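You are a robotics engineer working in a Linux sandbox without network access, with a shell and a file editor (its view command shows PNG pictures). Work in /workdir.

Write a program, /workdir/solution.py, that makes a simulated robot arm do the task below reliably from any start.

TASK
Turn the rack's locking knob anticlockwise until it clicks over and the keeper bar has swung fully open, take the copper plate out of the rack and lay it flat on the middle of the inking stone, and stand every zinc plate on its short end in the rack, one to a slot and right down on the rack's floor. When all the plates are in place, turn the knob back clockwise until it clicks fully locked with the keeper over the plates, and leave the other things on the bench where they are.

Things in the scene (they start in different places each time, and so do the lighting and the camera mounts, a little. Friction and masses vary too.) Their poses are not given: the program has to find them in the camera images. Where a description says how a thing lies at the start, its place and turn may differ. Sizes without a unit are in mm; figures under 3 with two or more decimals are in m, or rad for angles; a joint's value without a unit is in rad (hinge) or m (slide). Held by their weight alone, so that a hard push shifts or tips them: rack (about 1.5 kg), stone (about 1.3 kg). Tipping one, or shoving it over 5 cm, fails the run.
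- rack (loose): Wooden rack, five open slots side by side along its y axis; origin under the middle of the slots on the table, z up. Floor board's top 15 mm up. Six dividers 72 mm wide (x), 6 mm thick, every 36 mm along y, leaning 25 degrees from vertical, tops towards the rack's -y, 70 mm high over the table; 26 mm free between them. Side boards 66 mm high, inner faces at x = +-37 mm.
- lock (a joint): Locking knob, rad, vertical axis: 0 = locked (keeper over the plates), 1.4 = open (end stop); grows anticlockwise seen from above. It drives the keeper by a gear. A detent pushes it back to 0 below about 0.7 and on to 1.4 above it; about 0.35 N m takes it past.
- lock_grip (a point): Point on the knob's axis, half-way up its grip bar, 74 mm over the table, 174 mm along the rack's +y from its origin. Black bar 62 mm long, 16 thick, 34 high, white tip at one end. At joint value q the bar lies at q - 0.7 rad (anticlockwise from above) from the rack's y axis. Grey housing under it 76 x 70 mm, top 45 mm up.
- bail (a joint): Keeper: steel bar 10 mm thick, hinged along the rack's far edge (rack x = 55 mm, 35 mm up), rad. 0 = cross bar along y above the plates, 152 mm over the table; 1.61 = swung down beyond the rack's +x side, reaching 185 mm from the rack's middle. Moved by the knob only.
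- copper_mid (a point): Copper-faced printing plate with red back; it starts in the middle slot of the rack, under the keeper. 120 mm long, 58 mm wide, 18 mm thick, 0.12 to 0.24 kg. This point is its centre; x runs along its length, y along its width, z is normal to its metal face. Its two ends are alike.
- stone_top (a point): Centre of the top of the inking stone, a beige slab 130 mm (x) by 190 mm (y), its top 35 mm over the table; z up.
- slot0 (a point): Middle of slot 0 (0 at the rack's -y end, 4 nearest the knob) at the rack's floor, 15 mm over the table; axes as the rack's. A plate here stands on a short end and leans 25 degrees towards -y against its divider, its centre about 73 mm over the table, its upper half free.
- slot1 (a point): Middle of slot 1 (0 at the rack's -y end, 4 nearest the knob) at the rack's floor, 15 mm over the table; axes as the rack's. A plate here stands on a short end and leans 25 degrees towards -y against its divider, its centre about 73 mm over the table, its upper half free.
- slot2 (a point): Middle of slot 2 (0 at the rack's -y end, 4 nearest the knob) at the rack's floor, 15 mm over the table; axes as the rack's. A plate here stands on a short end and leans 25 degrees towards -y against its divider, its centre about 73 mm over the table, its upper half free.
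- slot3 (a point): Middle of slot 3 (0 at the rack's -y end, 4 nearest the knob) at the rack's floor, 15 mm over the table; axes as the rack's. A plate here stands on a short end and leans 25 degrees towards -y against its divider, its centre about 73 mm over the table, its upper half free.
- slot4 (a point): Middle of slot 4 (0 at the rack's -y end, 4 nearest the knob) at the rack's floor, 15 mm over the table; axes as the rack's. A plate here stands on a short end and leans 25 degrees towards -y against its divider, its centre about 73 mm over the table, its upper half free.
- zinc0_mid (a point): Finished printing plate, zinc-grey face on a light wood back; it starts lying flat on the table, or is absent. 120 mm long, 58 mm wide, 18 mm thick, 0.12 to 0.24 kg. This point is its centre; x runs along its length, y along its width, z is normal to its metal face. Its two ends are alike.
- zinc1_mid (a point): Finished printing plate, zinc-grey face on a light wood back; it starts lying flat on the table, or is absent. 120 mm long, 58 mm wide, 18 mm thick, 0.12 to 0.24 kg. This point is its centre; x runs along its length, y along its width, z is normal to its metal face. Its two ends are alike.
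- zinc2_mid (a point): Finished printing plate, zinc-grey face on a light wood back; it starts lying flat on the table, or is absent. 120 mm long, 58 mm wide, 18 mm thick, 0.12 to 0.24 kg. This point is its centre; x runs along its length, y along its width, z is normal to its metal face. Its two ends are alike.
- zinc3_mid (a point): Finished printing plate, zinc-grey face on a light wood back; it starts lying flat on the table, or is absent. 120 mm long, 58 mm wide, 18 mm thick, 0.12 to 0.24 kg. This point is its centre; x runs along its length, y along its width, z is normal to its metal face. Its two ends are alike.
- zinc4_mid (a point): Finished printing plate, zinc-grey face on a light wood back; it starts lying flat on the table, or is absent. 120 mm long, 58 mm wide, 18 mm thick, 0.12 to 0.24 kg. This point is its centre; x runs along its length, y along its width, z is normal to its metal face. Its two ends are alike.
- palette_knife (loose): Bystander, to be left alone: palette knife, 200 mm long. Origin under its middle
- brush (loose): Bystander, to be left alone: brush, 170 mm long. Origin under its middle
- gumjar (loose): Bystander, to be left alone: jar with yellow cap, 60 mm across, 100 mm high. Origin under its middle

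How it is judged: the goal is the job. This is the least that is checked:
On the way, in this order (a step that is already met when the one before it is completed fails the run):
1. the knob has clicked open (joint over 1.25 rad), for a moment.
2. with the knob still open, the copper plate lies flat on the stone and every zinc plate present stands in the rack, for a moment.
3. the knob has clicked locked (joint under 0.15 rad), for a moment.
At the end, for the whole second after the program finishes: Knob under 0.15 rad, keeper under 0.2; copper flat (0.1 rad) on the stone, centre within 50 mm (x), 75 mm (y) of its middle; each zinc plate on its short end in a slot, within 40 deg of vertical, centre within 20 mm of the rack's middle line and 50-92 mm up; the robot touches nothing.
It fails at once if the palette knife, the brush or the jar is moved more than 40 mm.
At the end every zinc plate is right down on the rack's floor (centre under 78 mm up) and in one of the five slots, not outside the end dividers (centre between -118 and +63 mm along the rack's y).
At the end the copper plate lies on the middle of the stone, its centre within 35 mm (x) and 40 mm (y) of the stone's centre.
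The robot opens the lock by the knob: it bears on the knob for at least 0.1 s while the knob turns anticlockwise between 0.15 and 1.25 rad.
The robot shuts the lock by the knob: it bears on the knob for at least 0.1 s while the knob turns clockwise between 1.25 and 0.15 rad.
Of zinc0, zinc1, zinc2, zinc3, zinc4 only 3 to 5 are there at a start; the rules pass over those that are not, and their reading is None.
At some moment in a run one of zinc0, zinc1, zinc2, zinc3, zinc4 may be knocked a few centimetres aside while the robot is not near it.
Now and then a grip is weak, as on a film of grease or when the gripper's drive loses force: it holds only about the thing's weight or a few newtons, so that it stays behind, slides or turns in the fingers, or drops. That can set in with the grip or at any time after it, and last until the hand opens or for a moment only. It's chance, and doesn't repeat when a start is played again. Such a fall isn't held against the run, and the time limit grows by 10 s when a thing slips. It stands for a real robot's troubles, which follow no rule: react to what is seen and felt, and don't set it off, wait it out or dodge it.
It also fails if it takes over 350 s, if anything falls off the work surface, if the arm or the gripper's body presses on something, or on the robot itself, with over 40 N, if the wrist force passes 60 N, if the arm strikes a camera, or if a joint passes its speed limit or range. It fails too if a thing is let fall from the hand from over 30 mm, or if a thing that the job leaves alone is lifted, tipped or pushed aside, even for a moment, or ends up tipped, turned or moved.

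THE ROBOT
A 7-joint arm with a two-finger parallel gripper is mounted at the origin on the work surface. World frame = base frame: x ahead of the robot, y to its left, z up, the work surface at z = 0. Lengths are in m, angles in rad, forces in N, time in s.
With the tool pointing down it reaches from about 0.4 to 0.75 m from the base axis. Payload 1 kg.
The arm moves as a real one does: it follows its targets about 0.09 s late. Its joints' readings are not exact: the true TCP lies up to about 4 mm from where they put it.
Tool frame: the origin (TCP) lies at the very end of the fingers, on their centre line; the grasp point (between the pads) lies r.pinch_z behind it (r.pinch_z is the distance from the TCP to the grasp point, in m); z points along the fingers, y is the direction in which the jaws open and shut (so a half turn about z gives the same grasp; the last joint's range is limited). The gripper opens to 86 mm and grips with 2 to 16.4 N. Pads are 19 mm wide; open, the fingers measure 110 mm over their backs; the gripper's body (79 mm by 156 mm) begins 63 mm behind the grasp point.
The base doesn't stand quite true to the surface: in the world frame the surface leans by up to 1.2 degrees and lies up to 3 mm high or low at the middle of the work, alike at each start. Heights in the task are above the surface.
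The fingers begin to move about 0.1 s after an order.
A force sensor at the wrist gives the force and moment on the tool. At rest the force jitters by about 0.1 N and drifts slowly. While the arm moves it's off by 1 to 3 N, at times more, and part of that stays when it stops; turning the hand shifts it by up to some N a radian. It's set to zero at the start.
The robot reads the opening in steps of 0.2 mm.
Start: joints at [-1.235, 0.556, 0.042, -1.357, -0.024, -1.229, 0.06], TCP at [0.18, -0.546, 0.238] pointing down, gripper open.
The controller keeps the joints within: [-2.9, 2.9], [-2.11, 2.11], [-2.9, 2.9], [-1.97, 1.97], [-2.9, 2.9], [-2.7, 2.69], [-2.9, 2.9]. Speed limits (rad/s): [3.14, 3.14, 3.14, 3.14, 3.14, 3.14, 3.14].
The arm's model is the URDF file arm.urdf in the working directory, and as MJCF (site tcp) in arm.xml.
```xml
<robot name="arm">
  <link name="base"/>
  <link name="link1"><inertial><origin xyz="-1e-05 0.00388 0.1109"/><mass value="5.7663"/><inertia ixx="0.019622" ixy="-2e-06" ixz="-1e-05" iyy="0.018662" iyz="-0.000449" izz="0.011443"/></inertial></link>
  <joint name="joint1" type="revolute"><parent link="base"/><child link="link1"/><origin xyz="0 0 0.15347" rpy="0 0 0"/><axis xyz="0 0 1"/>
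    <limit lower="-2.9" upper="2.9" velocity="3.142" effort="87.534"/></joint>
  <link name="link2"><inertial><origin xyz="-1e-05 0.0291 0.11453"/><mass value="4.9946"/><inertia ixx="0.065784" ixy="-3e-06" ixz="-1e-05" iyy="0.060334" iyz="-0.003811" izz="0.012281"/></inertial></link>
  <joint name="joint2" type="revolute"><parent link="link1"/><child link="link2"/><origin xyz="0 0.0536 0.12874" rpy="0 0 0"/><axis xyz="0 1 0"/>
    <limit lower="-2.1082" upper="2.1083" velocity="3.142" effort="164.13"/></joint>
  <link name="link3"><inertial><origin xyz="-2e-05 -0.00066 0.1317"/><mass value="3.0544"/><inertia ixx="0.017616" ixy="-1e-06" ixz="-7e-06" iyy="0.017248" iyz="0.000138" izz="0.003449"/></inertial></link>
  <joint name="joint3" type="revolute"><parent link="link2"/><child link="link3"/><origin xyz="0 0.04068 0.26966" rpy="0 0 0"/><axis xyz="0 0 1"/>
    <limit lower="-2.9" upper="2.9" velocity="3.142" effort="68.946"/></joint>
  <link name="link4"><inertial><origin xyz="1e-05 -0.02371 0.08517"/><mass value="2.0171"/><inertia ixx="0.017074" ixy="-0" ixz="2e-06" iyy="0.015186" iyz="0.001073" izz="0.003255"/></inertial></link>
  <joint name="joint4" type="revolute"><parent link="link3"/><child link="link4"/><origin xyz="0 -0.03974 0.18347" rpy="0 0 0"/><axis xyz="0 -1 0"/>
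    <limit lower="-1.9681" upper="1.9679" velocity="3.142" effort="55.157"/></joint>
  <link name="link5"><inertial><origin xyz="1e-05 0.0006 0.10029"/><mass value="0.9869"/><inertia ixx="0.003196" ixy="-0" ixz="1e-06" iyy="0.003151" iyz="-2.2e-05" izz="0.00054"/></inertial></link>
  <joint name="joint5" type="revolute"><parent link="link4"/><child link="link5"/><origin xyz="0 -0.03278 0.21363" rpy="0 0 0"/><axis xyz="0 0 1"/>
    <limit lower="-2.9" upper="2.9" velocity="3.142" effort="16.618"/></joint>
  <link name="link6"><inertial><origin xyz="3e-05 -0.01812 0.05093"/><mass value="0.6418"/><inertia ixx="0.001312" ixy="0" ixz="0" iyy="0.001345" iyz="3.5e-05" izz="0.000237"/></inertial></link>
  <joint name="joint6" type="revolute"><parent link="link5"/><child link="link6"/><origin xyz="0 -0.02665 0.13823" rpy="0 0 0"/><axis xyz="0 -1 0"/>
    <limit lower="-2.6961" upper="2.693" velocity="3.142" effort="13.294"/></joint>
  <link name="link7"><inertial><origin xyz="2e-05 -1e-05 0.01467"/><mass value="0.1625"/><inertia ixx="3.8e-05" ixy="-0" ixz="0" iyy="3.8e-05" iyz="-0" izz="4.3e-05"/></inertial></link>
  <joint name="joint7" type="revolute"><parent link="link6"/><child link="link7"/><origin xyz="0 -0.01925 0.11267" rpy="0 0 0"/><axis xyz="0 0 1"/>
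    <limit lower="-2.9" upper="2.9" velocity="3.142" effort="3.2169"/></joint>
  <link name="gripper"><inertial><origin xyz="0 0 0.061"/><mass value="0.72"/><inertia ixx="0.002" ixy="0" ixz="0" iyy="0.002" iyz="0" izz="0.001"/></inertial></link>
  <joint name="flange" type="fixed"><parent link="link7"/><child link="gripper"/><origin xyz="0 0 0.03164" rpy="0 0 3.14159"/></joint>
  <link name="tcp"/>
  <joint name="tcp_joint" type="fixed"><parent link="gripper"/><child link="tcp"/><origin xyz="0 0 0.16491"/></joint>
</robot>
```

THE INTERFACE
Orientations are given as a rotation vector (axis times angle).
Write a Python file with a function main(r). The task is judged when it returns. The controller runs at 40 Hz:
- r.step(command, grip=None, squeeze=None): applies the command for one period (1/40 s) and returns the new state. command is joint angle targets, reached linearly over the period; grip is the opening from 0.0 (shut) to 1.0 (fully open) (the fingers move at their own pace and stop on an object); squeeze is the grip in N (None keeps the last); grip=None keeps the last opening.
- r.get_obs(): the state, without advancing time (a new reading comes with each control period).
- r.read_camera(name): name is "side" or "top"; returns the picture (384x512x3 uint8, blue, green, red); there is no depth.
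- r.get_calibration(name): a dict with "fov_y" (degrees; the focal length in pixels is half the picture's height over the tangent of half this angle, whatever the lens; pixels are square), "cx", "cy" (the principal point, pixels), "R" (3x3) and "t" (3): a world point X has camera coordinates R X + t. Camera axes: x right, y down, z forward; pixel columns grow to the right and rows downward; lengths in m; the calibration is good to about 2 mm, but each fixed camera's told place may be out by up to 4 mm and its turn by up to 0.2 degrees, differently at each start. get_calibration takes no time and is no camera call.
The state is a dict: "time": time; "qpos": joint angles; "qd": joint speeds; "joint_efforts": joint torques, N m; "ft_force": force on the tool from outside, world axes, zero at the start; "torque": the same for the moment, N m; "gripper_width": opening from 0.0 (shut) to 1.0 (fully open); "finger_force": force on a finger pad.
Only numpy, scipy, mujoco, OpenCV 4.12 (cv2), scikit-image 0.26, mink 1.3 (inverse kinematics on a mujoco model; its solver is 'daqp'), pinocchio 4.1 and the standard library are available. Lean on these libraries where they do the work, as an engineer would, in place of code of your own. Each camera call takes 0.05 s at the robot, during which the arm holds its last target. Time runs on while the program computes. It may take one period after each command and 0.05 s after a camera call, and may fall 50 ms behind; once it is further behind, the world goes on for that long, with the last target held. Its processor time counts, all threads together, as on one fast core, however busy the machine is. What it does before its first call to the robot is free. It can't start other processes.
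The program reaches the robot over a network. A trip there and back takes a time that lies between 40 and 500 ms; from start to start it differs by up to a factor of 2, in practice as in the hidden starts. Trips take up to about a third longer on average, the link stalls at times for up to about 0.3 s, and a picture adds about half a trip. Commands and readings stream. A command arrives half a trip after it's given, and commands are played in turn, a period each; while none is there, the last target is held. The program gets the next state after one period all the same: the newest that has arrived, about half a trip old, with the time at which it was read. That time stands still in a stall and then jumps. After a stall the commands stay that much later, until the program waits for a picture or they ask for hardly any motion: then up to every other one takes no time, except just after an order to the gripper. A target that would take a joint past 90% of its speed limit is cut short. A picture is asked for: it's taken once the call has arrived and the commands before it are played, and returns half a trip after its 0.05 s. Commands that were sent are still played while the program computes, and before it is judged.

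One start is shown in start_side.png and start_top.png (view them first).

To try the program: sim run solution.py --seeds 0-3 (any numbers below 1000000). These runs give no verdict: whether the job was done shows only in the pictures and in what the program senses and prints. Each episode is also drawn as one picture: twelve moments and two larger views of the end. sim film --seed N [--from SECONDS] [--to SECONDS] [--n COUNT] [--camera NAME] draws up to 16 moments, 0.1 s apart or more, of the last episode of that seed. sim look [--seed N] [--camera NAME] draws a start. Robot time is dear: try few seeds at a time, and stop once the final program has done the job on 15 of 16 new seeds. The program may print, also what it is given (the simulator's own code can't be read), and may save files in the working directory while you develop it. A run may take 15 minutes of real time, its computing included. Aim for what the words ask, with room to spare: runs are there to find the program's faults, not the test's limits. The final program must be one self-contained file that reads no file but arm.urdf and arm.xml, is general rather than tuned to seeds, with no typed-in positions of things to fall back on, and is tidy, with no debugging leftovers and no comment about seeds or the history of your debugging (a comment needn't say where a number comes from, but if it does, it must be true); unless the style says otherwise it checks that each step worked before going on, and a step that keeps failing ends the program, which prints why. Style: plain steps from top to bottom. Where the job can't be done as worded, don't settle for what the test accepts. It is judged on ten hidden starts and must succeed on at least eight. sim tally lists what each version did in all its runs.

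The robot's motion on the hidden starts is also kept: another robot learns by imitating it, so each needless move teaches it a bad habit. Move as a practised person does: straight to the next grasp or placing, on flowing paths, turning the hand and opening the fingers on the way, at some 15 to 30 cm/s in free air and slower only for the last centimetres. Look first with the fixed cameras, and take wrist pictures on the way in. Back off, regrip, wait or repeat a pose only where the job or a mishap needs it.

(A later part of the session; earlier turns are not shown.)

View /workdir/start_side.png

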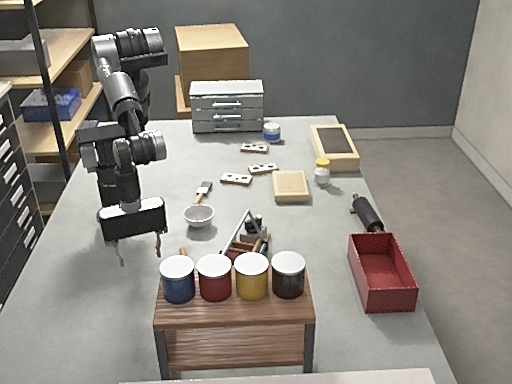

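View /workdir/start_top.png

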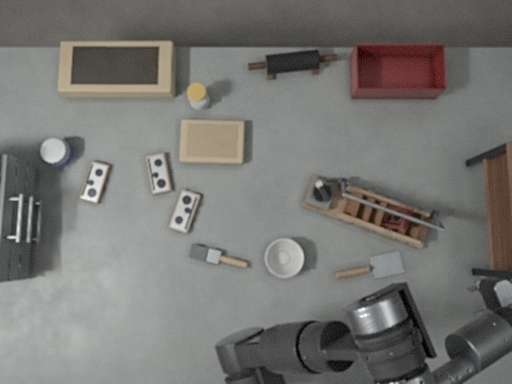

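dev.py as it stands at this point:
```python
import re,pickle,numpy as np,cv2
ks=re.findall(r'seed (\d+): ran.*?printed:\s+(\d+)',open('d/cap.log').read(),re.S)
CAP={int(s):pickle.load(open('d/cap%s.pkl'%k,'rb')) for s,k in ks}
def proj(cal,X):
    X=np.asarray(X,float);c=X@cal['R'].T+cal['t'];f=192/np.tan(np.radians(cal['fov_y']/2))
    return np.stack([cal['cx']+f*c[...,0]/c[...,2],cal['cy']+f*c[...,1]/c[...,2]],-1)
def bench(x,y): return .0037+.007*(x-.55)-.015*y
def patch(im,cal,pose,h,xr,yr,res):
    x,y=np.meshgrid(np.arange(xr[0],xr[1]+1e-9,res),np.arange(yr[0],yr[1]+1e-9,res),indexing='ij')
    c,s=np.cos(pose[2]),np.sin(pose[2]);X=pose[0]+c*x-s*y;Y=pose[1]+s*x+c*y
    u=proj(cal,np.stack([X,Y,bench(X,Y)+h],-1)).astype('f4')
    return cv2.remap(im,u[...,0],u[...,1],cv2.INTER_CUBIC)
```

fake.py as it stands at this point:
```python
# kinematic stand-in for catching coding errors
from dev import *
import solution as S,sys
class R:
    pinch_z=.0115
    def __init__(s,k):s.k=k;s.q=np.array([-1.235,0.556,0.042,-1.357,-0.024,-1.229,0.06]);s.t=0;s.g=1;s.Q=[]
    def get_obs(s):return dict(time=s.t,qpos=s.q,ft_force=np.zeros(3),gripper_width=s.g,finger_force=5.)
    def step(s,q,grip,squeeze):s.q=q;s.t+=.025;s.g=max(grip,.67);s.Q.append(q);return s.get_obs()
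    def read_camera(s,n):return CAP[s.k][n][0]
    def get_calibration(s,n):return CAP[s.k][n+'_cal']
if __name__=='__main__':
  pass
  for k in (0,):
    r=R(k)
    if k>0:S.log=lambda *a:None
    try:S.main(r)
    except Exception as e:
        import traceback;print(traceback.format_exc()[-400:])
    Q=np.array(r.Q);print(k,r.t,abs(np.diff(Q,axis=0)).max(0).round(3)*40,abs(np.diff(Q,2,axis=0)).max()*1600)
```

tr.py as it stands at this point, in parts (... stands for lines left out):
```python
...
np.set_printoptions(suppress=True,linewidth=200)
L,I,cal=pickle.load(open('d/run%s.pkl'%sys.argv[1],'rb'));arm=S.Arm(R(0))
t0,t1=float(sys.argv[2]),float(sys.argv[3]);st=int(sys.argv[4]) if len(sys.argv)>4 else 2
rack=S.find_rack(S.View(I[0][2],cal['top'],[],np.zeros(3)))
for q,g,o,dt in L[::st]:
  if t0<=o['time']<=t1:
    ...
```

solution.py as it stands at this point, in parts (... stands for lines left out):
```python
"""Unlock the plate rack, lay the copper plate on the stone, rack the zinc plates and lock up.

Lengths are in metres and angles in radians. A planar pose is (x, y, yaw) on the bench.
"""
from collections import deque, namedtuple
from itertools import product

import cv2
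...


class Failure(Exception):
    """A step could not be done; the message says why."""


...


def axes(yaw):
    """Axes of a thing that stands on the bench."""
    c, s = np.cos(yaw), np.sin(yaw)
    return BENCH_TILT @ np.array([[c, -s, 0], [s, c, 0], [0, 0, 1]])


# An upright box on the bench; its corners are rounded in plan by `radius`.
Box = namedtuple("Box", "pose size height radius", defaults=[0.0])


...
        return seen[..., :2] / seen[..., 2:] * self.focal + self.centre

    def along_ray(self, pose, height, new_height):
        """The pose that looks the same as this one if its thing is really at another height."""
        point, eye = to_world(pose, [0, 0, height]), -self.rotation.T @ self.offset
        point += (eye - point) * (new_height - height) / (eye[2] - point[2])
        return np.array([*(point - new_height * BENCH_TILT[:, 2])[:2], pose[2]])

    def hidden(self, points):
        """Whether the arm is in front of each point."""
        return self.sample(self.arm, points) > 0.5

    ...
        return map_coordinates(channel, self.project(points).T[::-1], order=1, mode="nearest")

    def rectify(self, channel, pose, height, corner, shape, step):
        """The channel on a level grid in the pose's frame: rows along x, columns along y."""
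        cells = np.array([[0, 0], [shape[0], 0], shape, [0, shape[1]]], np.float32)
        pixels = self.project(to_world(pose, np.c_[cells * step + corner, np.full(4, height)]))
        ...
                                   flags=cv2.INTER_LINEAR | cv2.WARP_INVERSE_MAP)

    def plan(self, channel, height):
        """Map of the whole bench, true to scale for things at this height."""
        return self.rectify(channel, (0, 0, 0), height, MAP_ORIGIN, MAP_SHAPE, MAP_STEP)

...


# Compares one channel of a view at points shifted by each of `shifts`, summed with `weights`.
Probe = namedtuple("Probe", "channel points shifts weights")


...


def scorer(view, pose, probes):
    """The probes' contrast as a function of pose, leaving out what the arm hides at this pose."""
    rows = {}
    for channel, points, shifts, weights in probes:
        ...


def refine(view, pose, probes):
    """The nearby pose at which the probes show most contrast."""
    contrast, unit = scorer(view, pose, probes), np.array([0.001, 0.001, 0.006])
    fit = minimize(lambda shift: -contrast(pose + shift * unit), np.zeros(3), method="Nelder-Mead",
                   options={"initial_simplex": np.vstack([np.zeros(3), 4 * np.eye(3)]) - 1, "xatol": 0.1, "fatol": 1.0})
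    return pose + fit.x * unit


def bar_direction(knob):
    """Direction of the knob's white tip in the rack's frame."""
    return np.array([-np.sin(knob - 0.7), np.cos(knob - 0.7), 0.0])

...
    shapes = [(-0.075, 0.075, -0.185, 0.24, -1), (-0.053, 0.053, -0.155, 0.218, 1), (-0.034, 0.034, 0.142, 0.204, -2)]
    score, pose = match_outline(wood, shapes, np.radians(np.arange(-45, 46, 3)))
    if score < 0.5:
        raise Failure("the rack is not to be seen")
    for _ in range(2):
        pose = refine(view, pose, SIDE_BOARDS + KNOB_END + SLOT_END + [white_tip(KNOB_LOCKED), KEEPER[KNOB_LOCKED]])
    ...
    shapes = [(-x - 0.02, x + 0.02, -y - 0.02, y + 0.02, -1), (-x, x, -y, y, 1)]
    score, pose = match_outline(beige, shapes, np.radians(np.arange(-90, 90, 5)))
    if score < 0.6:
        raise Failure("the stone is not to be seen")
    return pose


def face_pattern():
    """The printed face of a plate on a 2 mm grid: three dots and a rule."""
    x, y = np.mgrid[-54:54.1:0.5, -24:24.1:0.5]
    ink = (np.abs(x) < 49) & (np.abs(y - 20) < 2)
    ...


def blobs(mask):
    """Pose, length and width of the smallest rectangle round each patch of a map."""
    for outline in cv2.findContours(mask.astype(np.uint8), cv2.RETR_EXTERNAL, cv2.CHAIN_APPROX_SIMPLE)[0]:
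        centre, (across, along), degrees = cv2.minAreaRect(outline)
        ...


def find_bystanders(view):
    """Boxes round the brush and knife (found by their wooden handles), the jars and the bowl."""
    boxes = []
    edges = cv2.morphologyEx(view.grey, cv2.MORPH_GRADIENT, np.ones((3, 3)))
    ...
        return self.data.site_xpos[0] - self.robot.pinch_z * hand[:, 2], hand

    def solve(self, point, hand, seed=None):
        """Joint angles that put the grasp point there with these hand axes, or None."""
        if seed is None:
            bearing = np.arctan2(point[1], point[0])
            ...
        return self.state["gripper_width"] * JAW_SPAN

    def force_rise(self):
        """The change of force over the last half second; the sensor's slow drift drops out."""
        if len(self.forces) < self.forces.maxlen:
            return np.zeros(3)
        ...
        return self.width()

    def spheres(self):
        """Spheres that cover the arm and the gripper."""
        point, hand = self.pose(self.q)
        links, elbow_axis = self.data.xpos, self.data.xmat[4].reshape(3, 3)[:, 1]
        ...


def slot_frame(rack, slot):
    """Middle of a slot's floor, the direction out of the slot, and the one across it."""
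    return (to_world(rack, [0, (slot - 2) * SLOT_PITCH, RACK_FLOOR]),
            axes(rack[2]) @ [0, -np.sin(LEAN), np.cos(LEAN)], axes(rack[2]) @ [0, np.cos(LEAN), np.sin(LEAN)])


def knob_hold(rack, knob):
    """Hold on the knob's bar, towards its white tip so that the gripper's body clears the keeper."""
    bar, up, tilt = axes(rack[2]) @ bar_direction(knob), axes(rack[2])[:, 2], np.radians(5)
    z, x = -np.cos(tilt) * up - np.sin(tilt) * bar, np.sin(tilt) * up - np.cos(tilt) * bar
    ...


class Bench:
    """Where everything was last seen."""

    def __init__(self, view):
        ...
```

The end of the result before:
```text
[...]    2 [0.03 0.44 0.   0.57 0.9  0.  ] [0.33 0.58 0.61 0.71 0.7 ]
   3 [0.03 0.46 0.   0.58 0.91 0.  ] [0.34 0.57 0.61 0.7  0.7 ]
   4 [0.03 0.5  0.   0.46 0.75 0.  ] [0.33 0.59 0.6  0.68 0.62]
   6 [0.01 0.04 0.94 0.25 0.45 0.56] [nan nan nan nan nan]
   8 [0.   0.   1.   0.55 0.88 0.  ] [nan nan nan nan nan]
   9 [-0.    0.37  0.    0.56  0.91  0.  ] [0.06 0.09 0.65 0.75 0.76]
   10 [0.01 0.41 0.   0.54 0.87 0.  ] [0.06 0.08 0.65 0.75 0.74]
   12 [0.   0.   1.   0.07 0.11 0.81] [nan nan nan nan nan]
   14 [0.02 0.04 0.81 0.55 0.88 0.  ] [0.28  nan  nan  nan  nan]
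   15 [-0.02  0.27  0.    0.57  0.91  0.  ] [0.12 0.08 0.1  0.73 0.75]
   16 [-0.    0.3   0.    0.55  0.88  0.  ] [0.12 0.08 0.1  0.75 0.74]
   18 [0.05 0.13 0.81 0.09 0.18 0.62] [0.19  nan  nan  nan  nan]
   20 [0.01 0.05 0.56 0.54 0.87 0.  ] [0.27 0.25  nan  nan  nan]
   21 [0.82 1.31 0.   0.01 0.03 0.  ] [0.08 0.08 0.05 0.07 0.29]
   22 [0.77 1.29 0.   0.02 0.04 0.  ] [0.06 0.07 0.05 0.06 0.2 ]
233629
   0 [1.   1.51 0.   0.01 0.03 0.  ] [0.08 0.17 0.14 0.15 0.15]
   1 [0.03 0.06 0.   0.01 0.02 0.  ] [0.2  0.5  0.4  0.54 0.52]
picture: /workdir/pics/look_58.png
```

```bash
cd /workdir; cp solution.py d/draft2.py; cat > solution.py <<'E'
"""Unlock the plate rack, lay the copper plate on the stone, rack the zinc plates and lock up.

Plates are gripped across their width by a leaning hand, so one turn about the jaw axis takes
them from lying to standing. The top camera is read while the jaws open or shut.
Lengths are in metres and angles in radians. A pose is (x, y, yaw) on the bench.
"""
from collections import deque, namedtuple
from itertools import product

import cv2
import mink
import mujoco
import numpy as np
from scipy.ndimage import map_coordinates, uniform_filter1d
from scipy.optimize import linprog, minimize
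from scipy.spatial.transform import Rotation

cv2.setNumThreads(1)

UP = np.array([0.0, 0.0, 1.0])
PERIOD = 1 / 40

PLATE_LENGTH, PLATE_WIDTH, PLATE_THICK = 0.120, 0.058, 0.018
STONE_SIZE, STONE_HEIGHT = np.array([0.130, 0.190]), 0.035
SLOTS, SLOT_PITCH, RACK_FLOOR, LEAN = 5, 0.036, 0.015, np.radians(25)
KNOB_Y, KNOB_TOP, KNOB_BAR, LOCKED, OPEN = 0.174, 0.091, 0.016, 0.0, 1.4
JAW_SPAN, SQUEEZE = 0.086, 16.4
FREE_SPEED, TOUCH_SPEED = 0.28, 0.018


class Failure(Exception):
    """A step could not be done; the message says why."""


# ---------------------------------------------------------------- geometry

BENCH_SLOPE = np.array([0.007, -0.015])
BENCH_TILT = Rotation.from_rotvec([BENCH_SLOPE[1], -BENCH_SLOPE[0], 0.0]).as_matrix()


def at_height(point, height):
    """The point this high over the work surface, whose lean was measured by touching it."""
    return np.array([point[0], point[1], BENCH_SLOPE @ point[:2] + height])


def axes(yaw):
    """Axes of a thing that stands on the bench."""
    c, s = np.cos(yaw), np.sin(yaw)
    return BENCH_TILT @ np.array([[c, -s, 0], [s, c, 0], [0, 0, 1]])


def to_world(pose, points):
    return np.asarray(points) @ axes(pose[2]).T + at_height(pose, 0.0)


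def to_local(pose, points):
    return (np.asarray(points) - at_height(pose, 0.0)) @ axes(pose[2])


def shifted(pose, x, y):
    return np.array([*to_world(pose, [x, y, 0])[:2], pose[2]])


def apart(a, b):
    return np.hypot(a[0] - b[0], a[1] - b[1])


def wrap(angle):
    return (angle + np.pi) % (2 * np.pi) - np.pi


def footprint(length, width, height):
    return np.array(list(product(np.linspace(-length, length, 9) / 2, np.linspace(-width, width, 5) / 2, [height])))


# An upright box on the bench; its corners are rounded in plan by `radius`.
Box = namedtuple("Box", "pose size height radius", defaults=[0.0])

# A loose plate. Its underside is `base` over the bench at its middle and rises by `slope` along
# its own x and y. `side` tells what is on top: "face", "back" or "edge".
Plate = namedtuple("Plate", "pose copper side base slope", defaults=["face", 0.0, (0.0, 0.0)])


def clearance(points, boxes):
    """Distance from each point to the nearest box (negative inside one)."""
    least = np.full(points.shape[:-1], np.inf)
    for box in boxes:
        local = to_local(box.pose, points)
        side = np.abs(local[..., :2]) - np.asarray(box.size) / 2 + box.radius
        plan = np.linalg.norm(np.maximum(side, 0), axis=-1) + np.minimum(side.max(-1), 0) - box.radius
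        least = np.minimum(least, np.maximum(plan, local[..., 2] - box.height))
    return least


def plate_box(plate):
    if plate.side == "edge":
        return Box(plate.pose, (PLATE_LENGTH, PLATE_THICK), PLATE_WIDTH)
    return Box(plate.pose, (PLATE_LENGTH, PLATE_WIDTH), plate.base + PLATE_THICK)


def rack_boxes(rack):
    """Slots, knob housing, knob, and the open keeper's cross bar and two arms."""
    parts = [((0, -0.011), (0.096, 0.245), 0.07), ((0, KNOB_Y), (0.1, 0.09), 0.045),
             ((0, KNOB_Y), (0.064, 0.064), KNOB_TOP, 0.03), ((0.175, -0.011), (0.012, 0.29), 0.09),
             ((0.115, 0.128), (0.13, 0.012), 0.075), ((0.115, -0.15), (0.13, 0.012), 0.075)]
    return [Box(shifted(rack, *centre), *rest) for centre, *rest in parts]


def slot_frame(rack, slot):
    """Middle of a slot's floor, the direction out of the slot, and the one across it."""
    return (to_world(rack, [0, (slot - 2) * SLOT_PITCH, RACK_FLOOR]),
            axes(rack[2]) @ [0, -np.sin(LEAN), np.cos(LEAN)], axes(rack[2]) @ [0, np.cos(LEAN), np.sin(LEAN)])


def bar_direction(knob):
    """Direction of the knob's white tip in the rack's frame."""
    return np.array([-np.sin(knob - 0.7), np.cos(knob - 0.7), 0.0])


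def resting_plane(pose, length, boxes):
    """Height and slope of the lowest plane that a plate's underside can take on these boxes."""
    local = footprint(length - 0.014, PLATE_WIDTH - 0.014, 0.0)
    points = to_world(pose, local)
    heights = np.max([box.height * (clearance(points, [box]) < 0) for box in boxes], axis=0)
    base, *slope = linprog([1, 0, 0], -np.c_[np.ones(len(local)), local[:, :2]], -heights,
                           bounds=[(0, None), (-1.2, 1.2), (-0.5, 0.5)]).x
    return base, tuple(slope) if base > 0.002 else (0.0, 0.0)


# ---------------------------------------------------------------- pictures

MAP_ORIGIN, MAP_SHAPE, MAP_STEP = np.array([0.10, -0.64]), (336, 528), 0.0025


class View:
    """A picture from the top camera, as brightness and as colour ratios that shadows leave alone."""

    def __init__(self, picture, calibration, arm_spheres):
        self.rotation, self.offset = calibration["R"], calibration["t"]
        self.centre = np.array([calibration["cx"], calibration["cy"]])
        self.focal = picture.shape[0] / 2 / np.tan(np.radians(calibration["fov_y"]) / 2)
        colour = picture.astype(np.float32)
        blue, green, red = cv2.split(np.log(cv2.GaussianBlur(colour, (0, 0), 0.8) + 8))
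        self.grey = colour.mean(2) / np.float32(np.median(colour[::4, ::4]))
        self.warm = red - blue - np.median((red - blue)[::4, ::4])
        self.red = red - green - np.median((red - green)[::4, ::4])
        self.arm = np.zeros_like(self.grey)
        for point, radius in arm_spheres:
            depth = (self.rotation @ point + self.offset)[2]
            cv2.circle(self.arm, tuple(self.project(point).astype(int)), int(radius * self.focal / depth), 1.0, -1)

    def correct(self, error):
        """Allow for a camera that shows things displaced by `error` from where the arm finds them."""
        self.offset = self.offset + self.rotation @ error
        return self

    def project(self, points):
        seen = points @ self.rotation.T + self.offset
        return seen[..., :2] / seen[..., 2:] * self.focal + self.centre

    def along_ray(self, pose, height, new_height):
        """The pose that looks the same as this one if its thing is really at another height."""
        point, eye = to_world(pose, [0, 0, height]), -self.rotation.T @ self.offset
        point += (eye - point) * (new_height - height) / (eye[2] - point[2])
        return np.array([*(point - new_height * BENCH_TILT[:, 2])[:2], pose[2]])

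    def sample(self, channel, points):
        return map_coordinates(channel, self.project(points).T[::-1], order=1, mode="nearest")

    def hidden(self, points):
        """Whether the arm is in front of each point."""
        return self.sample(self.arm, points) > 0.5

    def rectify(self, channel, pose, height, corner, shape, step):
        """The channel on a level grid in the pose's frame: rows along x, columns along y."""
        cells = np.array([[0, 0], [shape[0], 0], shape, [0, shape[1]]], np.float32)
        pixels = self.project(to_world(pose, np.c_[cells * step + corner, np.full(4, height)]))
        warp = cv2.getPerspectiveTransform(cells[:, ::-1].copy(), pixels.astype(np.float32))
        return cv2.warpPerspective(channel, warp, shape[::-1], borderMode=cv2.BORDER_REPLICATE,
                                   flags=cv2.INTER_LINEAR | cv2.WARP_INVERSE_MAP)

    def plan(self, channel, height):
        """Map of the whole bench, true to scale for things at this height."""
        return self.rectify(channel, np.zeros(3), height, MAP_ORIGIN, MAP_SHAPE, MAP_STEP)


def from_map(column, row):
    return MAP_ORIGIN + np.array([row, column]) * MAP_STEP


def map_mask(boxes, margin):
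    """The cells of a map that lie within `margin` of any of the boxes."""
    mask = np.zeros(MAP_SHAPE, np.uint8)
    for box in boxes:
        corners = np.array([[1, 1, 0], [1, -1, 0], [-1, -1, 0], [-1, 1, 0]]) * [*(np.asarray(box.size) / 2 + margin), 0]
        cells = (to_world(box.pose, corners)[:, :2] - MAP_ORIGIN) / MAP_STEP
        cv2.fillConvexPoly(mask, np.round(cells[:, ::-1]).astype(np.int32), 1)
    return mask > 0


def blobs(mask):
    """Pose, length and width of the smallest rectangle round each patch of a map."""
    for outline in cv2.findContours(mask.astype(np.uint8), cv2.RETR_EXTERNAL, cv2.CHAIN_APPROX_SIMPLE)[0]:
        centre, (across, along), degrees = cv2.minAreaRect(outline)
        yaw = -np.radians(degrees) + (np.pi / 2 if across > along else 0)
        yield np.array([*from_map(*centre), yaw]), (max(across, along) + 1) * MAP_STEP, (min(across, along) + 1) * MAP_STEP


def match_outline(mask, shapes, yaws):
    """Best score and pose of weighted rectangles (x0, x1, y0, y1, weight) on a map."""
    mask = cv2.resize(mask.astype(np.float32), None, fx=0.5, fy=0.5, interpolation=cv2.INTER_AREA)
    reach = int(np.abs(np.array(shapes)[:, :4]).max() * 1.3 / (2 * MAP_STEP))
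    grid_x, grid_y = np.mgrid[-reach:reach + 1, -reach:reach + 1] * 2 * MAP_STEP
    best = (-np.inf, None)
    for yaw in yaws:
        x, y = np.cos(yaw) * grid_x + np.sin(yaw) * grid_y, np.cos(yaw) * grid_y - np.sin(yaw) * grid_x
        kernel = np.zeros(x.shape, np.float32)
        for x0, x1, y0, y1, weight in shapes:
            kernel[(x > x0) & (x < x1) & (y > y0) & (y < y1)] = weight
        scores = cv2.filter2D(mask, -1, kernel / kernel[kernel > 0].sum(), borderType=cv2.BORDER_CONSTANT)
        _, score, _, (column, row) = cv2.minMaxLoc(scores)
        if score > best[0]:
            best = (score, np.array([*from_map(2 * column + 0.5, 2 * row + 0.5), yaw]))
    return best


# ---------------------------------------------------------------- seeing the rack

# One channel of a view is read at the points moved by each of `shifts` and summed with `weights`.
Probe = namedtuple("Probe", "channel points shifts weights")


def edge(channel, start, end, towards, weight):
    """A step up in the channel across a line (mm), going `towards` (+1 or -1) the rack's y."""
    return Probe(channel, np.linspace(start, end, 12) * 1e-3, np.outer([1, -1], [0, 0.003 * towards, 0]),
                 np.array([weight, -weight]))


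def ridge(start, end):
    """A bright line (mm), about a centimetre wide, that runs along the rack's y."""
    return Probe("grey", np.linspace(start, end, 24) * 1e-3, np.outer([0, 1, -1], [0.008, 0, 0]), np.array([2.0, -1.0, -1.0]))


def white_tip(knob):
    ring = np.array([[np.cos(angle), np.sin(angle), 0] for angle in np.arange(8) * np.pi / 4])
    tip = np.array([0, KNOB_Y, KNOB_TOP]) + 0.0235 * bar_direction(knob)
    return Probe("grey", tip[None], np.vstack([0.005 * ring, 0.012 * ring]), np.repeat([1, -1], 8) / 8)


SIDE_BOARDS = [ridge((x, -120, 66), (x, 100, 66)) for x in (-42, 42)]
KNOB_END = [edge("warm", (-35, 219, 5), (35, 219, 5), -1, 2), edge("warm", (-30, 139, 45), (30, 139, 45), -1, 2)]
SLOT_END = [edge("warm", (-35, -160, 15), (35, -160, 15), 1, 2),
            *(edge("grey", (x, -133, 66), (x + 6, -133, 66), 1, 0.5) for x in (-45, 39)),
            *(edge("grey", (-30, y, 70), (30, y, 70), 1, 0.5) for y in (27, 63))]
KEEPER = {LOCKED: ridge((0, -130, 152), (0, 60, 152)), OPEN: ridge((175, -130, 85), (175, 60, 85))}


def scorer(view, pose, probes):
    """The probes' contrast as a function of pose, leaving out what the arm hides at this pose."""
    rows = {}
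    for channel, points, shifts, weights in probes:
        shown = points[~view.hidden(to_world(pose, points))]
        rows.setdefault(channel, []).append(np.c_[(shown[:, None] + shifts).reshape(-1, 3),
                                                  np.tile(weights / len(points), len(shown))])
    rows = {channel: np.vstack(parts) for channel, parts in rows.items()}
    return lambda at: sum(view.sample(getattr(view, channel), to_world(at, part[:, :3])) @ part[:, 3]
                          for channel, part in rows.items())


def refine(view, pose, probes):
    """The nearby pose at which the probes show most contrast."""
    contrast, unit = scorer(view, pose, probes), np.array([0.001, 0.001, 0.006])
    fit = minimize(lambda shift: -contrast(pose + shift * unit), np.zeros(3), method="Nelder-Mead",
                   options={"initial_simplex": np.vstack([np.zeros(3), 4 * np.eye(3)]) - 1, "xatol": 0.1, "fatol": 1.0})
    return pose + fit.x * unit


def find_rack(view):
    shapes = [(-0.075, 0.075, -0.185, 0.24, -1), (-0.053, 0.053, -0.155, 0.218, 1), (-0.034, 0.034, 0.142, 0.204, -2)]
    score, pose = match_outline(view.plan(view.warm, 0.03) > 0.2, shapes, np.radians(np.arange(-45, 46, 3)))
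    if score < 0.5:
        raise Failure("the rack is not to be seen")
    for _ in range(2):
        pose = refine(view, pose, SIDE_BOARDS + KNOB_END + SLOT_END + [white_tip(LOCKED), KEEPER[LOCKED]])
    return pose


def keeper_profile(view, rack, knob):
    """Line contrast across the place where this knob position puts the keeper's cross bar."""
    contrast = scorer(view, rack, [KEEPER[knob]])
    return np.array([contrast(shifted(rack, x, 0)) for x in np.linspace(-0.012, 0.012, 13)])


def slot_colour(view, rack, slot, channel):
    """The channel on a seated plate's face just over the dividers, or None if the arm hides it."""
    floor, out, across = slot_frame(rack, slot)
    points = np.array([floor + s * out + 0.004 * across + x * axes(rack[2])[:, 0]
                       for s in np.linspace(0.068, 0.082, 4) for x in np.linspace(-0.014, 0.014, 7)])
    return None if view.hidden(points).any() else np.median(view.sample(channel, points))


def shows_zinc(view, rack, slot):
    """Whether grey metal and not wood shows in a slot that has no plate before it; None if hidden."""
    warmth = slot_colour(view, rack, slot, view.warm)
    return None if warmth is None else bool(warmth < 0.27)


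# ---------------------------------------------------------------- seeing the other things

def find_stone(view):
    beige = (view.plan(view.warm, STONE_HEIGHT) > 0.12) & (view.plan(view.red, STONE_HEIGHT) < 0.2)
    x, y = STONE_SIZE / 2
    shapes = [(-x - 0.02, x + 0.02, -y - 0.02, y + 0.02, -1), (-x, x, -y, y, 1)]
    score, pose = match_outline(beige, shapes, np.radians(np.arange(-90, 90, 5)))
    if score < 0.6:
        raise Failure("the stone is not to be seen")
    return pose


def find_bystanders(view):
    """Boxes round the brush and knife (found by their wooden handles), the jars and the bowl."""
    boxes = []
    outlines = cv2.morphologyEx(view.grey, cv2.MORPH_GRADIENT, np.ones((3, 3)))
    beyond = np.mgrid[0.05:0.12:8j, -0.028:0.028:15j, 0.01:0.01:1j].reshape(3, -1).T
    for pose, length, width in blobs(view.plan(view.warm, 0.012) > 0.22):
        if 0.06 < length < 0.115 and 0.012 < width < 0.034:
            ahead, behind = (np.percentile(view.sample(outlines, to_world(pose, beyond * [end, 1, 1])).reshape(8, -1).max(1), 25)
                             for end in (1, -1))
            head = shifted(pose, np.sign(ahead - behind) * (length / 2 + 0.045), 0)
            boxes += [Box(pose, (length, width), 0.022), Box(head, (0.095, 0.044), 0.02)]
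    yellow = view.plan(view.warm - 2 * view.red, 0.1) > 0.16
    blue = view.plan(view.warm, 0.04) < -0.2
    for mask, size, height in ((yellow, 0.066, 0.1), (blue, 0.12, 0.08)):
        boxes += [Box(pose, (size, size), height, size / 2) for pose, length, _ in blobs(mask) if 0.035 < length < 0.1]
    picture = np.clip(view.plan(view.grey, 0.05) * 100, 0, 255).astype(np.uint8)
    rims = cv2.HoughCircles(picture, cv2.HOUGH_GRADIENT_ALT, 1, 40, param1=100, param2=0.85, minRadius=19, maxRadius=26)
    for column, row, radius in [] if rims is None else rims[0]:
        size = 2 * radius * MAP_STEP + 0.006
        boxes.append(Box(np.array([*from_map(column, row), 0]), (size, size), 0.055, size / 2))
    return boxes


def face_pattern():
    """The printed face of a plate on a 2 mm grid: three dots and a rule."""
    x, y = np.mgrid[-54:54.1:0.5, -24:24.1:0.5]
    ink = (np.abs(x) < 49) & (np.abs(y - 20) < 2)
    for dot_x, dot_y, radius in ((-33, -4, 13), (-5, 8, 8), (30, -6, 11)):
        ink |= np.hypot(x - dot_x, y - dot_y) < radius
    return cv2.GaussianBlur(1 - ink.astype(np.float32), (0, 0), 4)[::4, ::4].copy()


FACE = face_pattern()


def fit_face(view, pose, shortening):
    """Align the face pattern with the picture; returns its correlation and pose."""
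    margin, step = 8, 0.002 * np.array([shortening, 1])
    middle = (np.array(FACE.shape) - 1) / 2
    patch = view.rectify(view.grey, pose, PLATE_THICK, -(middle + margin) * step,
                         tuple(np.array(FACE.shape) + 2 * margin), step)
    if cv2.matchTemplate(patch[margin:-margin, margin:-margin], FACE, cv2.TM_CCOEFF_NORMED)[0, 0] < 0.5:
        return 0.0, pose
    start = np.array([[1, 0, margin], [0, 1, margin]], np.float32)
    try:
        score, warp = cv2.findTransformECC(FACE, patch, start, cv2.MOTION_EUCLIDEAN,
                                           (cv2.TERM_CRITERIA_COUNT | cv2.TERM_CRITERIA_EPS, 20, 1e-4), None, 1)
    except cv2.error:
        return 0.0, pose
    shift = ((warp @ [*middle[::-1], 1])[::-1] - middle - margin) * step
    return score, shifted(pose, *shift) + [0, 0, np.arcsin(warp[0, 1])]


def find_faces(view, shortenings):
    """Pose, length and width as seen of each plate face, from pairs of dark dots the right way apart."""
    shade = np.log(view.plan(view.grey, PLATE_THICK) + 0.1)
    dots = cv2.GaussianBlur(shade, (0, 0), 5.5) - cv2.GaussianBlur(shade, (0, 0), 2.8)
    peaks = np.argwhere((dots > 0.06) & (dots == cv2.dilate(dots, np.ones((7, 7))))) * MAP_STEP + MAP_ORIGIN
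    spans = np.linalg.norm(peaks[:, None] - peaks, axis=2)
    fits = []
    for shortening in shortenings:
        for i, j in np.argwhere(np.abs(spans - 0.064 * shortening) < 0.006):
            yaw = np.arctan2(*(peaks[j] - peaks[i])[::-1]) + 0.03
            guess = shifted([*(peaks[i] + peaks[j]) / 2, yaw], 0.0015, 0.005)
            fits.append((*fit_face(view, guess, shortening), shortening))
    faces = []
    for score, pose, shortening in sorted(fits, key=lambda fit: -fit[0]):
        if score > 0.74 and all(apart(pose, other[0]) > 0.03 for other in faces):
            faces.append((pose, shortening * PLATE_LENGTH, PLATE_WIDTH))
    return faces


def find_backs(view, first_view, rack_view, known, rack):
    """Pose, length and width as seen of each plate that shows its wooden back or an edge."""
    patches = view.plan(view.warm, PLATE_THICK) - first_view.plan(first_view.warm, PLATE_THICK) > 0.13
    on_rack = map_mask([Box(shifted(rack, 0.005, -0.03), (0.11, 0.32), 0)], 0.0)
    patches &= ~on_rack
    if rack_view is not None:
        warmth, shade = (np.abs(view.plan(now - then, PLATE_THICK)) for now, then in (
            (view.warm, rack_view.warm), (np.log(view.grey + 0.1), np.log(rack_view.grey + 0.1))))
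        changed = cv2.morphologyEx((on_rack & ((warmth > 0.13) | (shade > 0.35))).astype(np.uint8), cv2.MORPH_CLOSE, np.ones((7, 7)))
        patches |= changed > 0
    patches &= ~map_mask(known, 0.008) & (view.plan(view.arm, PLATE_THICK) < 0.5)
    patches = cv2.morphologyEx(patches.astype(np.uint8), cv2.MORPH_OPEN, cv2.getStructuringElement(cv2.MORPH_ELLIPSE, (7, 7)))
    return [blob for blob in blobs(patches) if 0.055 < blob[1] < 0.16 and blob[2] < 0.09]


# ---------------------------------------------------------------- the arm

# A point on a path: the grasp point and the hand's axes, and once solved the joint angles `q`.
# Its corner is rounded by `blend`. On the way to it the hand keeps under `speed`, takes up the
# jaw gap `gap`, and stops if something pushes it in the direction `feel`, or, on a `transit`
# through open air, if its grip has faltered.
Way = namedtuple("Way", "point hand speed blend gap feel transit q", defaults=[FREE_SPEED, 0.0, None, None, False, None])


class Arm:
    """Inverse kinematics, smooth timed paths that stop on contact, the gripper and the camera."""

    ACCELERATION = 0.8
    TURN_LENGTH = 0.2  # a radian of any joint takes as long as this much travel

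    def __init__(self, robot):
        self.robot = robot
        self.model = mujoco.MjModel.from_xml_path("arm.xml")
        self.model.jnt_range[:] += [0.05, -0.05]
        self.data = mujoco.MjData(self.model)
        self.configuration = mink.Configuration(self.model)
        self.reach_task = mink.FrameTask("tcp", "site", 1.0, 0.3, lm_damping=1e-2)
        self.posture_task = mink.PostureTask(self.model, cost=np.array([0, 0, 0.004, 0, 0.002, 0, 0]))
        self.posture_task.set_target(np.zeros(7))
        self.limits = [mink.ConfigurationLimit(self.model)]
        self.state = robot.get_obs()
        self.q = np.array(self.state["qpos"])
        self.gap = JAW_SPAN
        self.forces = deque(maxlen=20)
        self.faltered = False
        self.camera_error = np.zeros(3)

    def pose(self, q=None):
        """Grasp point and hand axes at these joint angles, or at the present target."""
        self.data.qpos[:] = self.q if q is None else q
        mujoco.mj_kinematics(self.model, self.data)
        hand = self.data.site_xmat[0].reshape(3, 3).copy()
        return self.data.site_xpos[0] - self.robot.pinch_z * hand[:, 2], hand

    def solve(self, point, hand, seed=None):
        """Joint angles that put the grasp point there with these hand axes, or None."""
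        if seed is None:
            bearing = np.arctan2(point[1], point[0])
            twist = wrap(bearing - np.arctan2(-hand[0, 1], hand[1, 1]) + np.pi)
            seed = np.array([bearing, 0.6, 0, -1.4, 0, -1.1, np.clip(twist, -2.8, 2.8)])
        self.configuration.update(seed)
        self.reach_task.set_target(mink.SE3.from_rotation_and_translation(
            mink.SO3.from_matrix(hand), point + self.robot.pinch_z * hand[:, 2]))
        for _ in range(30):
            step = mink.solve_ik(self.configuration, [self.reach_task, self.posture_task], 1.0, "daqp", 1e-5,
                                 limits=self.limits)
            size = np.abs(step).max()
            self.configuration.integrate_inplace(step / max(1.0, 2 * size), 1.0)
            if size < 1e-3:
                break
        error = self.reach_task.compute_error(self.configuration)
        reached = np.linalg.norm(error[:3]) < 0.001 and np.linalg.norm(error[3:]) < 0.01
        return self.configuration.q.copy() if reached else None

    def route(self, ways, seed=None):
        """The ways with their joint angles; empty if one is out of reach or needs a swing of the arm."""
        solved = []
        for way in ways:
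            q = self.solve(way.point, way.hand, seed)
            if q is None or (seed is not None and np.abs(q - seed).max() > 1.2):
                return []
            solved.append(way._replace(q=q))
            seed = q
        return solved

    def lengths(self, qs):
        """Path length between successive joint vectors, counting turns as travel; and the grasp points."""
        points = np.array([self.pose(q)[0] for q in qs])
        travel = np.linalg.norm(np.diff(points, axis=0), axis=1)
        return np.maximum(travel, self.TURN_LENGTH * np.abs(np.diff(qs, axis=0)).max(1)) + 1e-7, points

    def rounded_path(self, ways):
        """Closely spaced joint vectors through the ways, and the index of the way each is heading for."""
        corners = np.array([self.q] + [way.q for way in ways])
        legs, _ = self.lengths(corners)
        cut = np.array([0.0] + [way.blend for way in ways[:-1]] + [0.0])
        for i, leg in enumerate(legs):
            cut[i:i + 2] *= min(1.0, 0.98 * leg / (cut[i] + cut[i + 1] + 1e-9))
        path, heading = [corners[0]], [0]
        for i, leg in enumerate(legs):
            slope = (corners[i + 1] - corners[i]) / leg
            start, end = corners[i] + cut[i] * slope, corners[i + 1] - cut[i + 1] * slope
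            count = 2 + int(min(40, (leg - cut[i] - cut[i + 1]) / 0.003))
            path += list(np.linspace(start, end, count + 1)[1:])
            heading += [i] * count
            if cut[i + 1] > 0:
                leave = corners[i + 1] + cut[i + 1] * (corners[i + 2] - corners[i + 1]) / legs[i + 1]
                t = np.linspace(0, 1, 17)[1:, None]
                path += list((1 - t) ** 2 * end + 2 * t * (1 - t) * corners[i + 1] + t ** 2 * leave)
                heading += [i] * 8 + [i + 1] * 8
        return np.array(path), np.array(heading)

    def trajectory(self, ways):
        """Joint targets, one per period, within the speeds and the acceleration; and their ways."""
        path, heading = self.rounded_path(ways)
        lengths, points = self.lengths(path)
        tangents = np.c_[np.diff(points, axis=0), 0.5 * self.TURN_LENGTH * np.diff(path, axis=0)] / lengths[:, None]
        bend = np.linalg.norm(np.diff(tangents, axis=0), axis=1) / np.maximum((lengths[1:] + lengths[:-1]) / 2, 0.002)
        speed = np.array([ways[i].speed for i in heading])
        speed[1:-1] = np.minimum(np.minimum(speed[1:-1], speed[2:]), np.sqrt(1.5 * self.ACCELERATION / (bend + 1e-6)))
        speed[[0, -1]] = 0
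        for i, length in enumerate(lengths):
            speed[i + 1] = min(speed[i + 1], np.sqrt(speed[i] ** 2 + 2 * self.ACCELERATION * length))
        for i, length in reversed(list(enumerate(lengths))):
            speed[i] = min(speed[i], np.sqrt(speed[i + 1] ** 2 + 2 * self.ACCELERATION * length))
        times = np.r_[0, np.cumsum(2 * lengths / (speed[1:] + speed[:-1]))]
        ticks = np.arange(-PERIOD, times[-1] + 3 * PERIOD, PERIOD)
        targets = np.array([np.interp(ticks, times, joint) for joint in path.T]).T
        return (uniform_filter1d(targets, 5, axis=0, mode="nearest"),
                [ways[i] for i in heading[np.searchsorted(times[:-1], ticks)]])

    def step(self):
        self.state = self.robot.step(self.q, grip=self.gap / JAW_SPAN, squeeze=SQUEEZE)
        self.forces.append(self.state["ft_force"])

    def width(self):
        return self.state["gripper_width"] * JAW_SPAN

    def force_rise(self):
        """The change of force over the last half second; the sensor's slow drift drops out."""
        if len(self.forces) < self.forces.maxlen:
            return np.zeros(3)
        forces = np.array(self.forces)
        return forces[-2:].mean(0) - np.median(forces[:8], axis=0)

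    def move(self, ways, holding=False, bump=15.0):
        """Follow solved ways. Returns "done", or why it stopped: "touch", "bump", "slip" or "lost"."""
        if not ways:
            raise Failure("the next move is out of the arm's reach")
        targets, heading = self.trajectory(ways)
        linger = 16 if holding and ways[-1].feel is not None else 0  # for the readings, which come late
        self.forces.clear()
        for i in [*range(len(targets)), *[len(targets) - 1] * linger]:
            pace, self.q = targets[i] - self.q, targets[i]
            self.gap = self.gap if heading[i].gap is None else heading[i].gap
            self.step()
            self.faltered |= self.state["finger_force"] < 0.82 * SQUEEZE
            lost = self.width() < PLATE_WIDTH - 0.012
            if holding and (lost or (self.faltered and heading[i].transit)):
                for self.q in self.q + np.cumsum(np.linspace(1, 0, 10))[:, None] * pace:
                    self.step()
                return "lost" if lost else "slip"
            reached = np.abs(targets[:i + 1] - self.state["qpos"]).sum(1).argmin()
            feel, rise = heading[reached].feel, self.force_rise()
            touched = feel is not None and rise @ feel > 4.5
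            if touched or np.linalg.norm(rise) > bump:
                back = self.state["qpos"]
                for self.q in np.linspace(self.q, back, 4 + int(np.abs(back - self.q).max() / 0.03))[1:]:
                    self.step()
                return "touch" if touched else "bump"
        return "done"

    def set_jaws(self, gap):
        """Order the jaws to this gap and stay until they move."""
        self.gap = gap
        for _ in range(5):
            self.step()

    def grips(self, thickness):
        """Shut the jaws and tell whether they stop on something this thick."""
        self.gap = 0.0
        widths = deque(maxlen=3)
        for _ in range(60):
            self.step()
            widths.append(self.width())
            stopped = len(widths) == 3 and np.ptp(widths) < 0.0005
            if stopped and (self.state["finger_force"] > 0.9 * SQUEEZE or widths[-1] < 0.003):
                break
        self.faltered = False
        return abs(self.width() - thickness) < 0.005

    def spheres(self):
        """Spheres that cover the arm and the gripper."""
        point, hand = self.pose()
        links, elbow_axis = self.data.xpos, self.data.xmat[4].reshape(3, 3)[:, 1]
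        body = point - 0.095 * hand[:, 2]
        limbs = [(links[i], links[i + 1], radius) for i, radius in enumerate((0.1, 0.075, 0.07, 0.06, 0.055, 0.06), 1)]
        limbs += [(links[4] - 0.03 * elbow_axis, links[4] + 0.075 * elbow_axis, 0.068), (links[7], body, 0.06),
                  (body - 0.055 * hand[:, 1], body + 0.055 * hand[:, 1], 0.045),
                  (point - 0.04 * hand[:, 1], point + 0.04 * hand[:, 1], 0.02)]
        return [(centre, radius) for start, end, radius in limbs for centre in np.linspace(start, end, 8)]

    def look(self):
        view = View(self.robot.read_camera("top"), self.robot.get_calibration("top"), self.spheres())
        return view.correct(self.camera_error)


# ---------------------------------------------------------------- holds and paths

GRIP_RISE = 0.0085   # grasp point over a plate's mid-plane, so that the fingertips clear the bench
SEAT = 0.066         # a seated plate's centre, along the slot from the middle of its floor
SEAT_SIDE = -0.0043  # and across the slot, as it leans on its divider
WIDE_GAP, NARROW_GAP = 0.082, 0.072

# The grasp point lies `reach` from the plate's centre towards one end, and the hand leans that
# way by `tilt`; `flip` picks one of its two half turns.
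Grip = namedtuple("Grip", "tilt flip reach")
END_GRIPS = [Grip(np.radians(tilt), flip, reach)
             for reach in (0.023, 0.032) for flip in (1, -1) for tilt in (40, 32, 48, 24, 56, 16)]
MIDDLE_GRIPS = [Grip(np.radians(tilt), flip, reach)
                for reach in (0.0, 0.025) for flip in (1, -1) for tilt in (15, 0, 30, 45)]


def hold(grip, centre, along, normal):
    """Grasp point and hand axes for a plate with this centre, held end and upper side."""
    z = -np.cos(grip.tilt) * normal - np.sin(grip.tilt) * along
    x = grip.flip * (np.cos(grip.tilt) * along - np.sin(grip.tilt) * normal)
    return centre + grip.reach * along + GRIP_RISE * normal, np.c_[x, np.cross(z, x), z]


def hold_lying(grip, pose, base, slope=(0.0, 0.0), end=1):
    """Hold on a lying plate, by the end at its +x or -x."""
    along, normal = (axes(pose[2]) @ v / np.linalg.norm(v) for v in ([end, 0, end * slope[0]], [-slope[0], -slope[1], 1]))
    return hold(grip, to_world(pose, [0, 0, base + PLATE_THICK / 2]), along, normal)


def hold_in_slot(grip, rack, slot, raised=0.0, side=SEAT_SIDE):
    floor, out, across = slot_frame(rack, slot)
    return hold(grip, floor + (SEAT + raised) * out + side * across, out, across)


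def hold_knob(rack, knob):
    """Hold on the knob's bar, towards its white tip so that the gripper's body clears the keeper."""
    bar, up, tilt = axes(rack[2]) @ bar_direction(knob), axes(rack[2])[:, 2], np.radians(5)
    z, x = -np.cos(tilt) * up - np.sin(tilt) * bar, np.sin(tilt) * up - np.cos(tilt) * bar
    return to_world(rack, [0, KNOB_Y, 0.078]) + 0.015 * bar, np.c_[x, np.cross(z, x), z]


def hand_down(yaw):
    """Axes of a hand that points down with its x at this yaw."""
    return axes(yaw) * [1, -1, -1]


def hand_outline(gap):
    """Points in the hand's frame on the fingers, the body, the bracket on its -x side and the wrist."""
    fingers = [(x, side * (gap / 2 + y), z) for side in (-1, 1) for x in (-0.0095, 0.0095)
               for y, z in ((0, 0.0115), (0.007, 0.0115), (0, -0.01), (0.009, -0.01), (0.012, -0.04))]
    body = product((-0.022, 0.022), np.linspace(-0.078, 0.078, 7), (-0.063, -0.1, -0.135))
    bracket = product((-0.057, -0.04), (-0.025, 0, 0.025), (-0.066, -0.095))
    wrist = product((-0.035, 0.035), (-0.035, 0.035), (-0.18, -0.24))
    return np.array([*fingers, *body, *bracket, *wrist])


HAND_OUTLINE = {gap: hand_outline(gap) for gap in (WIDE_GAP, NARROW_GAP)}


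def descent(point, hand, gap):
    """From a hover straight down round a lying plate, slowly once the fingers could touch it."""
    return [Way(at_height(point, max(0.135, point[2] + 0.09)), hand, blend=0.08, gap=gap),
            Way(point + 0.02 * UP, hand), Way(point, hand, 0.04, feel=UP)]


def insertion(grip, rack, slot, room):
    """Into a slot from `room` to one side, over the nearer divider and then down along the farther one."""
    point, hand = hold_in_slot(grip, rack, slot, 0.068, room)
    out = slot_frame(rack, slot)[1]
    return [Way(point + (0.055 * UP if room > 0 else 0.08 * out), hand, blend=0.05 if room > 0 else 0.015, transit=True),
            Way(point, hand, 0.15, 0.006), Way(*hold_in_slot(grip, rack, slot, 0.051, min(room, -0.003)), 0.05, 0.006, feel=out),
            Way(*hold_in_slot(grip, rack, slot, 0.009, -0.002), 0.08, feel=out),
            Way(*hold_in_slot(grip, rack, slot, -0.016, -0.002), TOUCH_SPEED, feel=out)]


def laying(point, hand):
    """From a hover straight down until a held plate lies on its support."""
    return [Way(point + 0.13 * UP, hand, blend=0.08, transit=True), Way(point + 0.05 * UP, hand),
            Way(point + 0.009 * UP, hand, 0.15), Way(point - 0.014 * UP, hand, TOUCH_SPEED, feel=UP)]


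def trailing(point, hand, along):
    """Down and backwards along an arc, which lays a plate flat however it has turned in the fingers."""
    return [Way(at_height(point - 0.07 * along, 0.19), hand, blend=0.06), Way(point - 0.07 * along + 0.1 * UP, hand, blend=0.02),
            Way(point - 0.025 * along + 0.065 * UP, hand, 0.1, 0.02), Way(point - 0.005 * along + 0.035 * UP, hand, 0.08, 0.015),
            Way(point + 0.012 * UP, hand, 0.05), Way(point - 0.014 * UP, hand, TOUCH_SPEED, feel=UP)]


def rising(arm, height, blend):
    """Straight up to this height, or as near to it as the arm reaches."""
    point, hand = arm.pose()
    for share in (1.0, 0.75, 0.5):
        ways = arm.route([Way(point + share * max(height - point[2], 0.01) * UP, hand, blend=blend)], arm.q)
        if ways:
            return ways
    return []


def withdrawal(arm):
    """Back out along the fingers and up, over everything but the shut keeper."""
    point, hand = arm.pose()
    if point[2] > 0.14:
        return []
    clear = point - (0.04 if point[2] > 0.07 else 0.015) * hand[:, 2]
    ways = [Way(clear, hand, blend=0.03), Way(at_height(clear, max(clear[2] + 0.03, 0.15)), hand, blend=0.08)]
    return arm.route(ways, arm.q) or rising(arm, 0.15, 0.06)


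# ---------------------------------------------------------------- what is where

class Bench:
    """Where everything was last seen."""

    def __init__(self, view):
        self.first_view, self.rack_view = view, None
        self.rack = find_rack(view)
        self.stone = find_stone(view)
        self.bystanders = find_bystanders(view)
        self.plates = [Plate(pose, False) for pose, _, _ in find_faces(view, [1.0])]
        self.in_sight = list(self.plates)
        self.zinc_count = len(self.plates)
        self.copper_slot = 2
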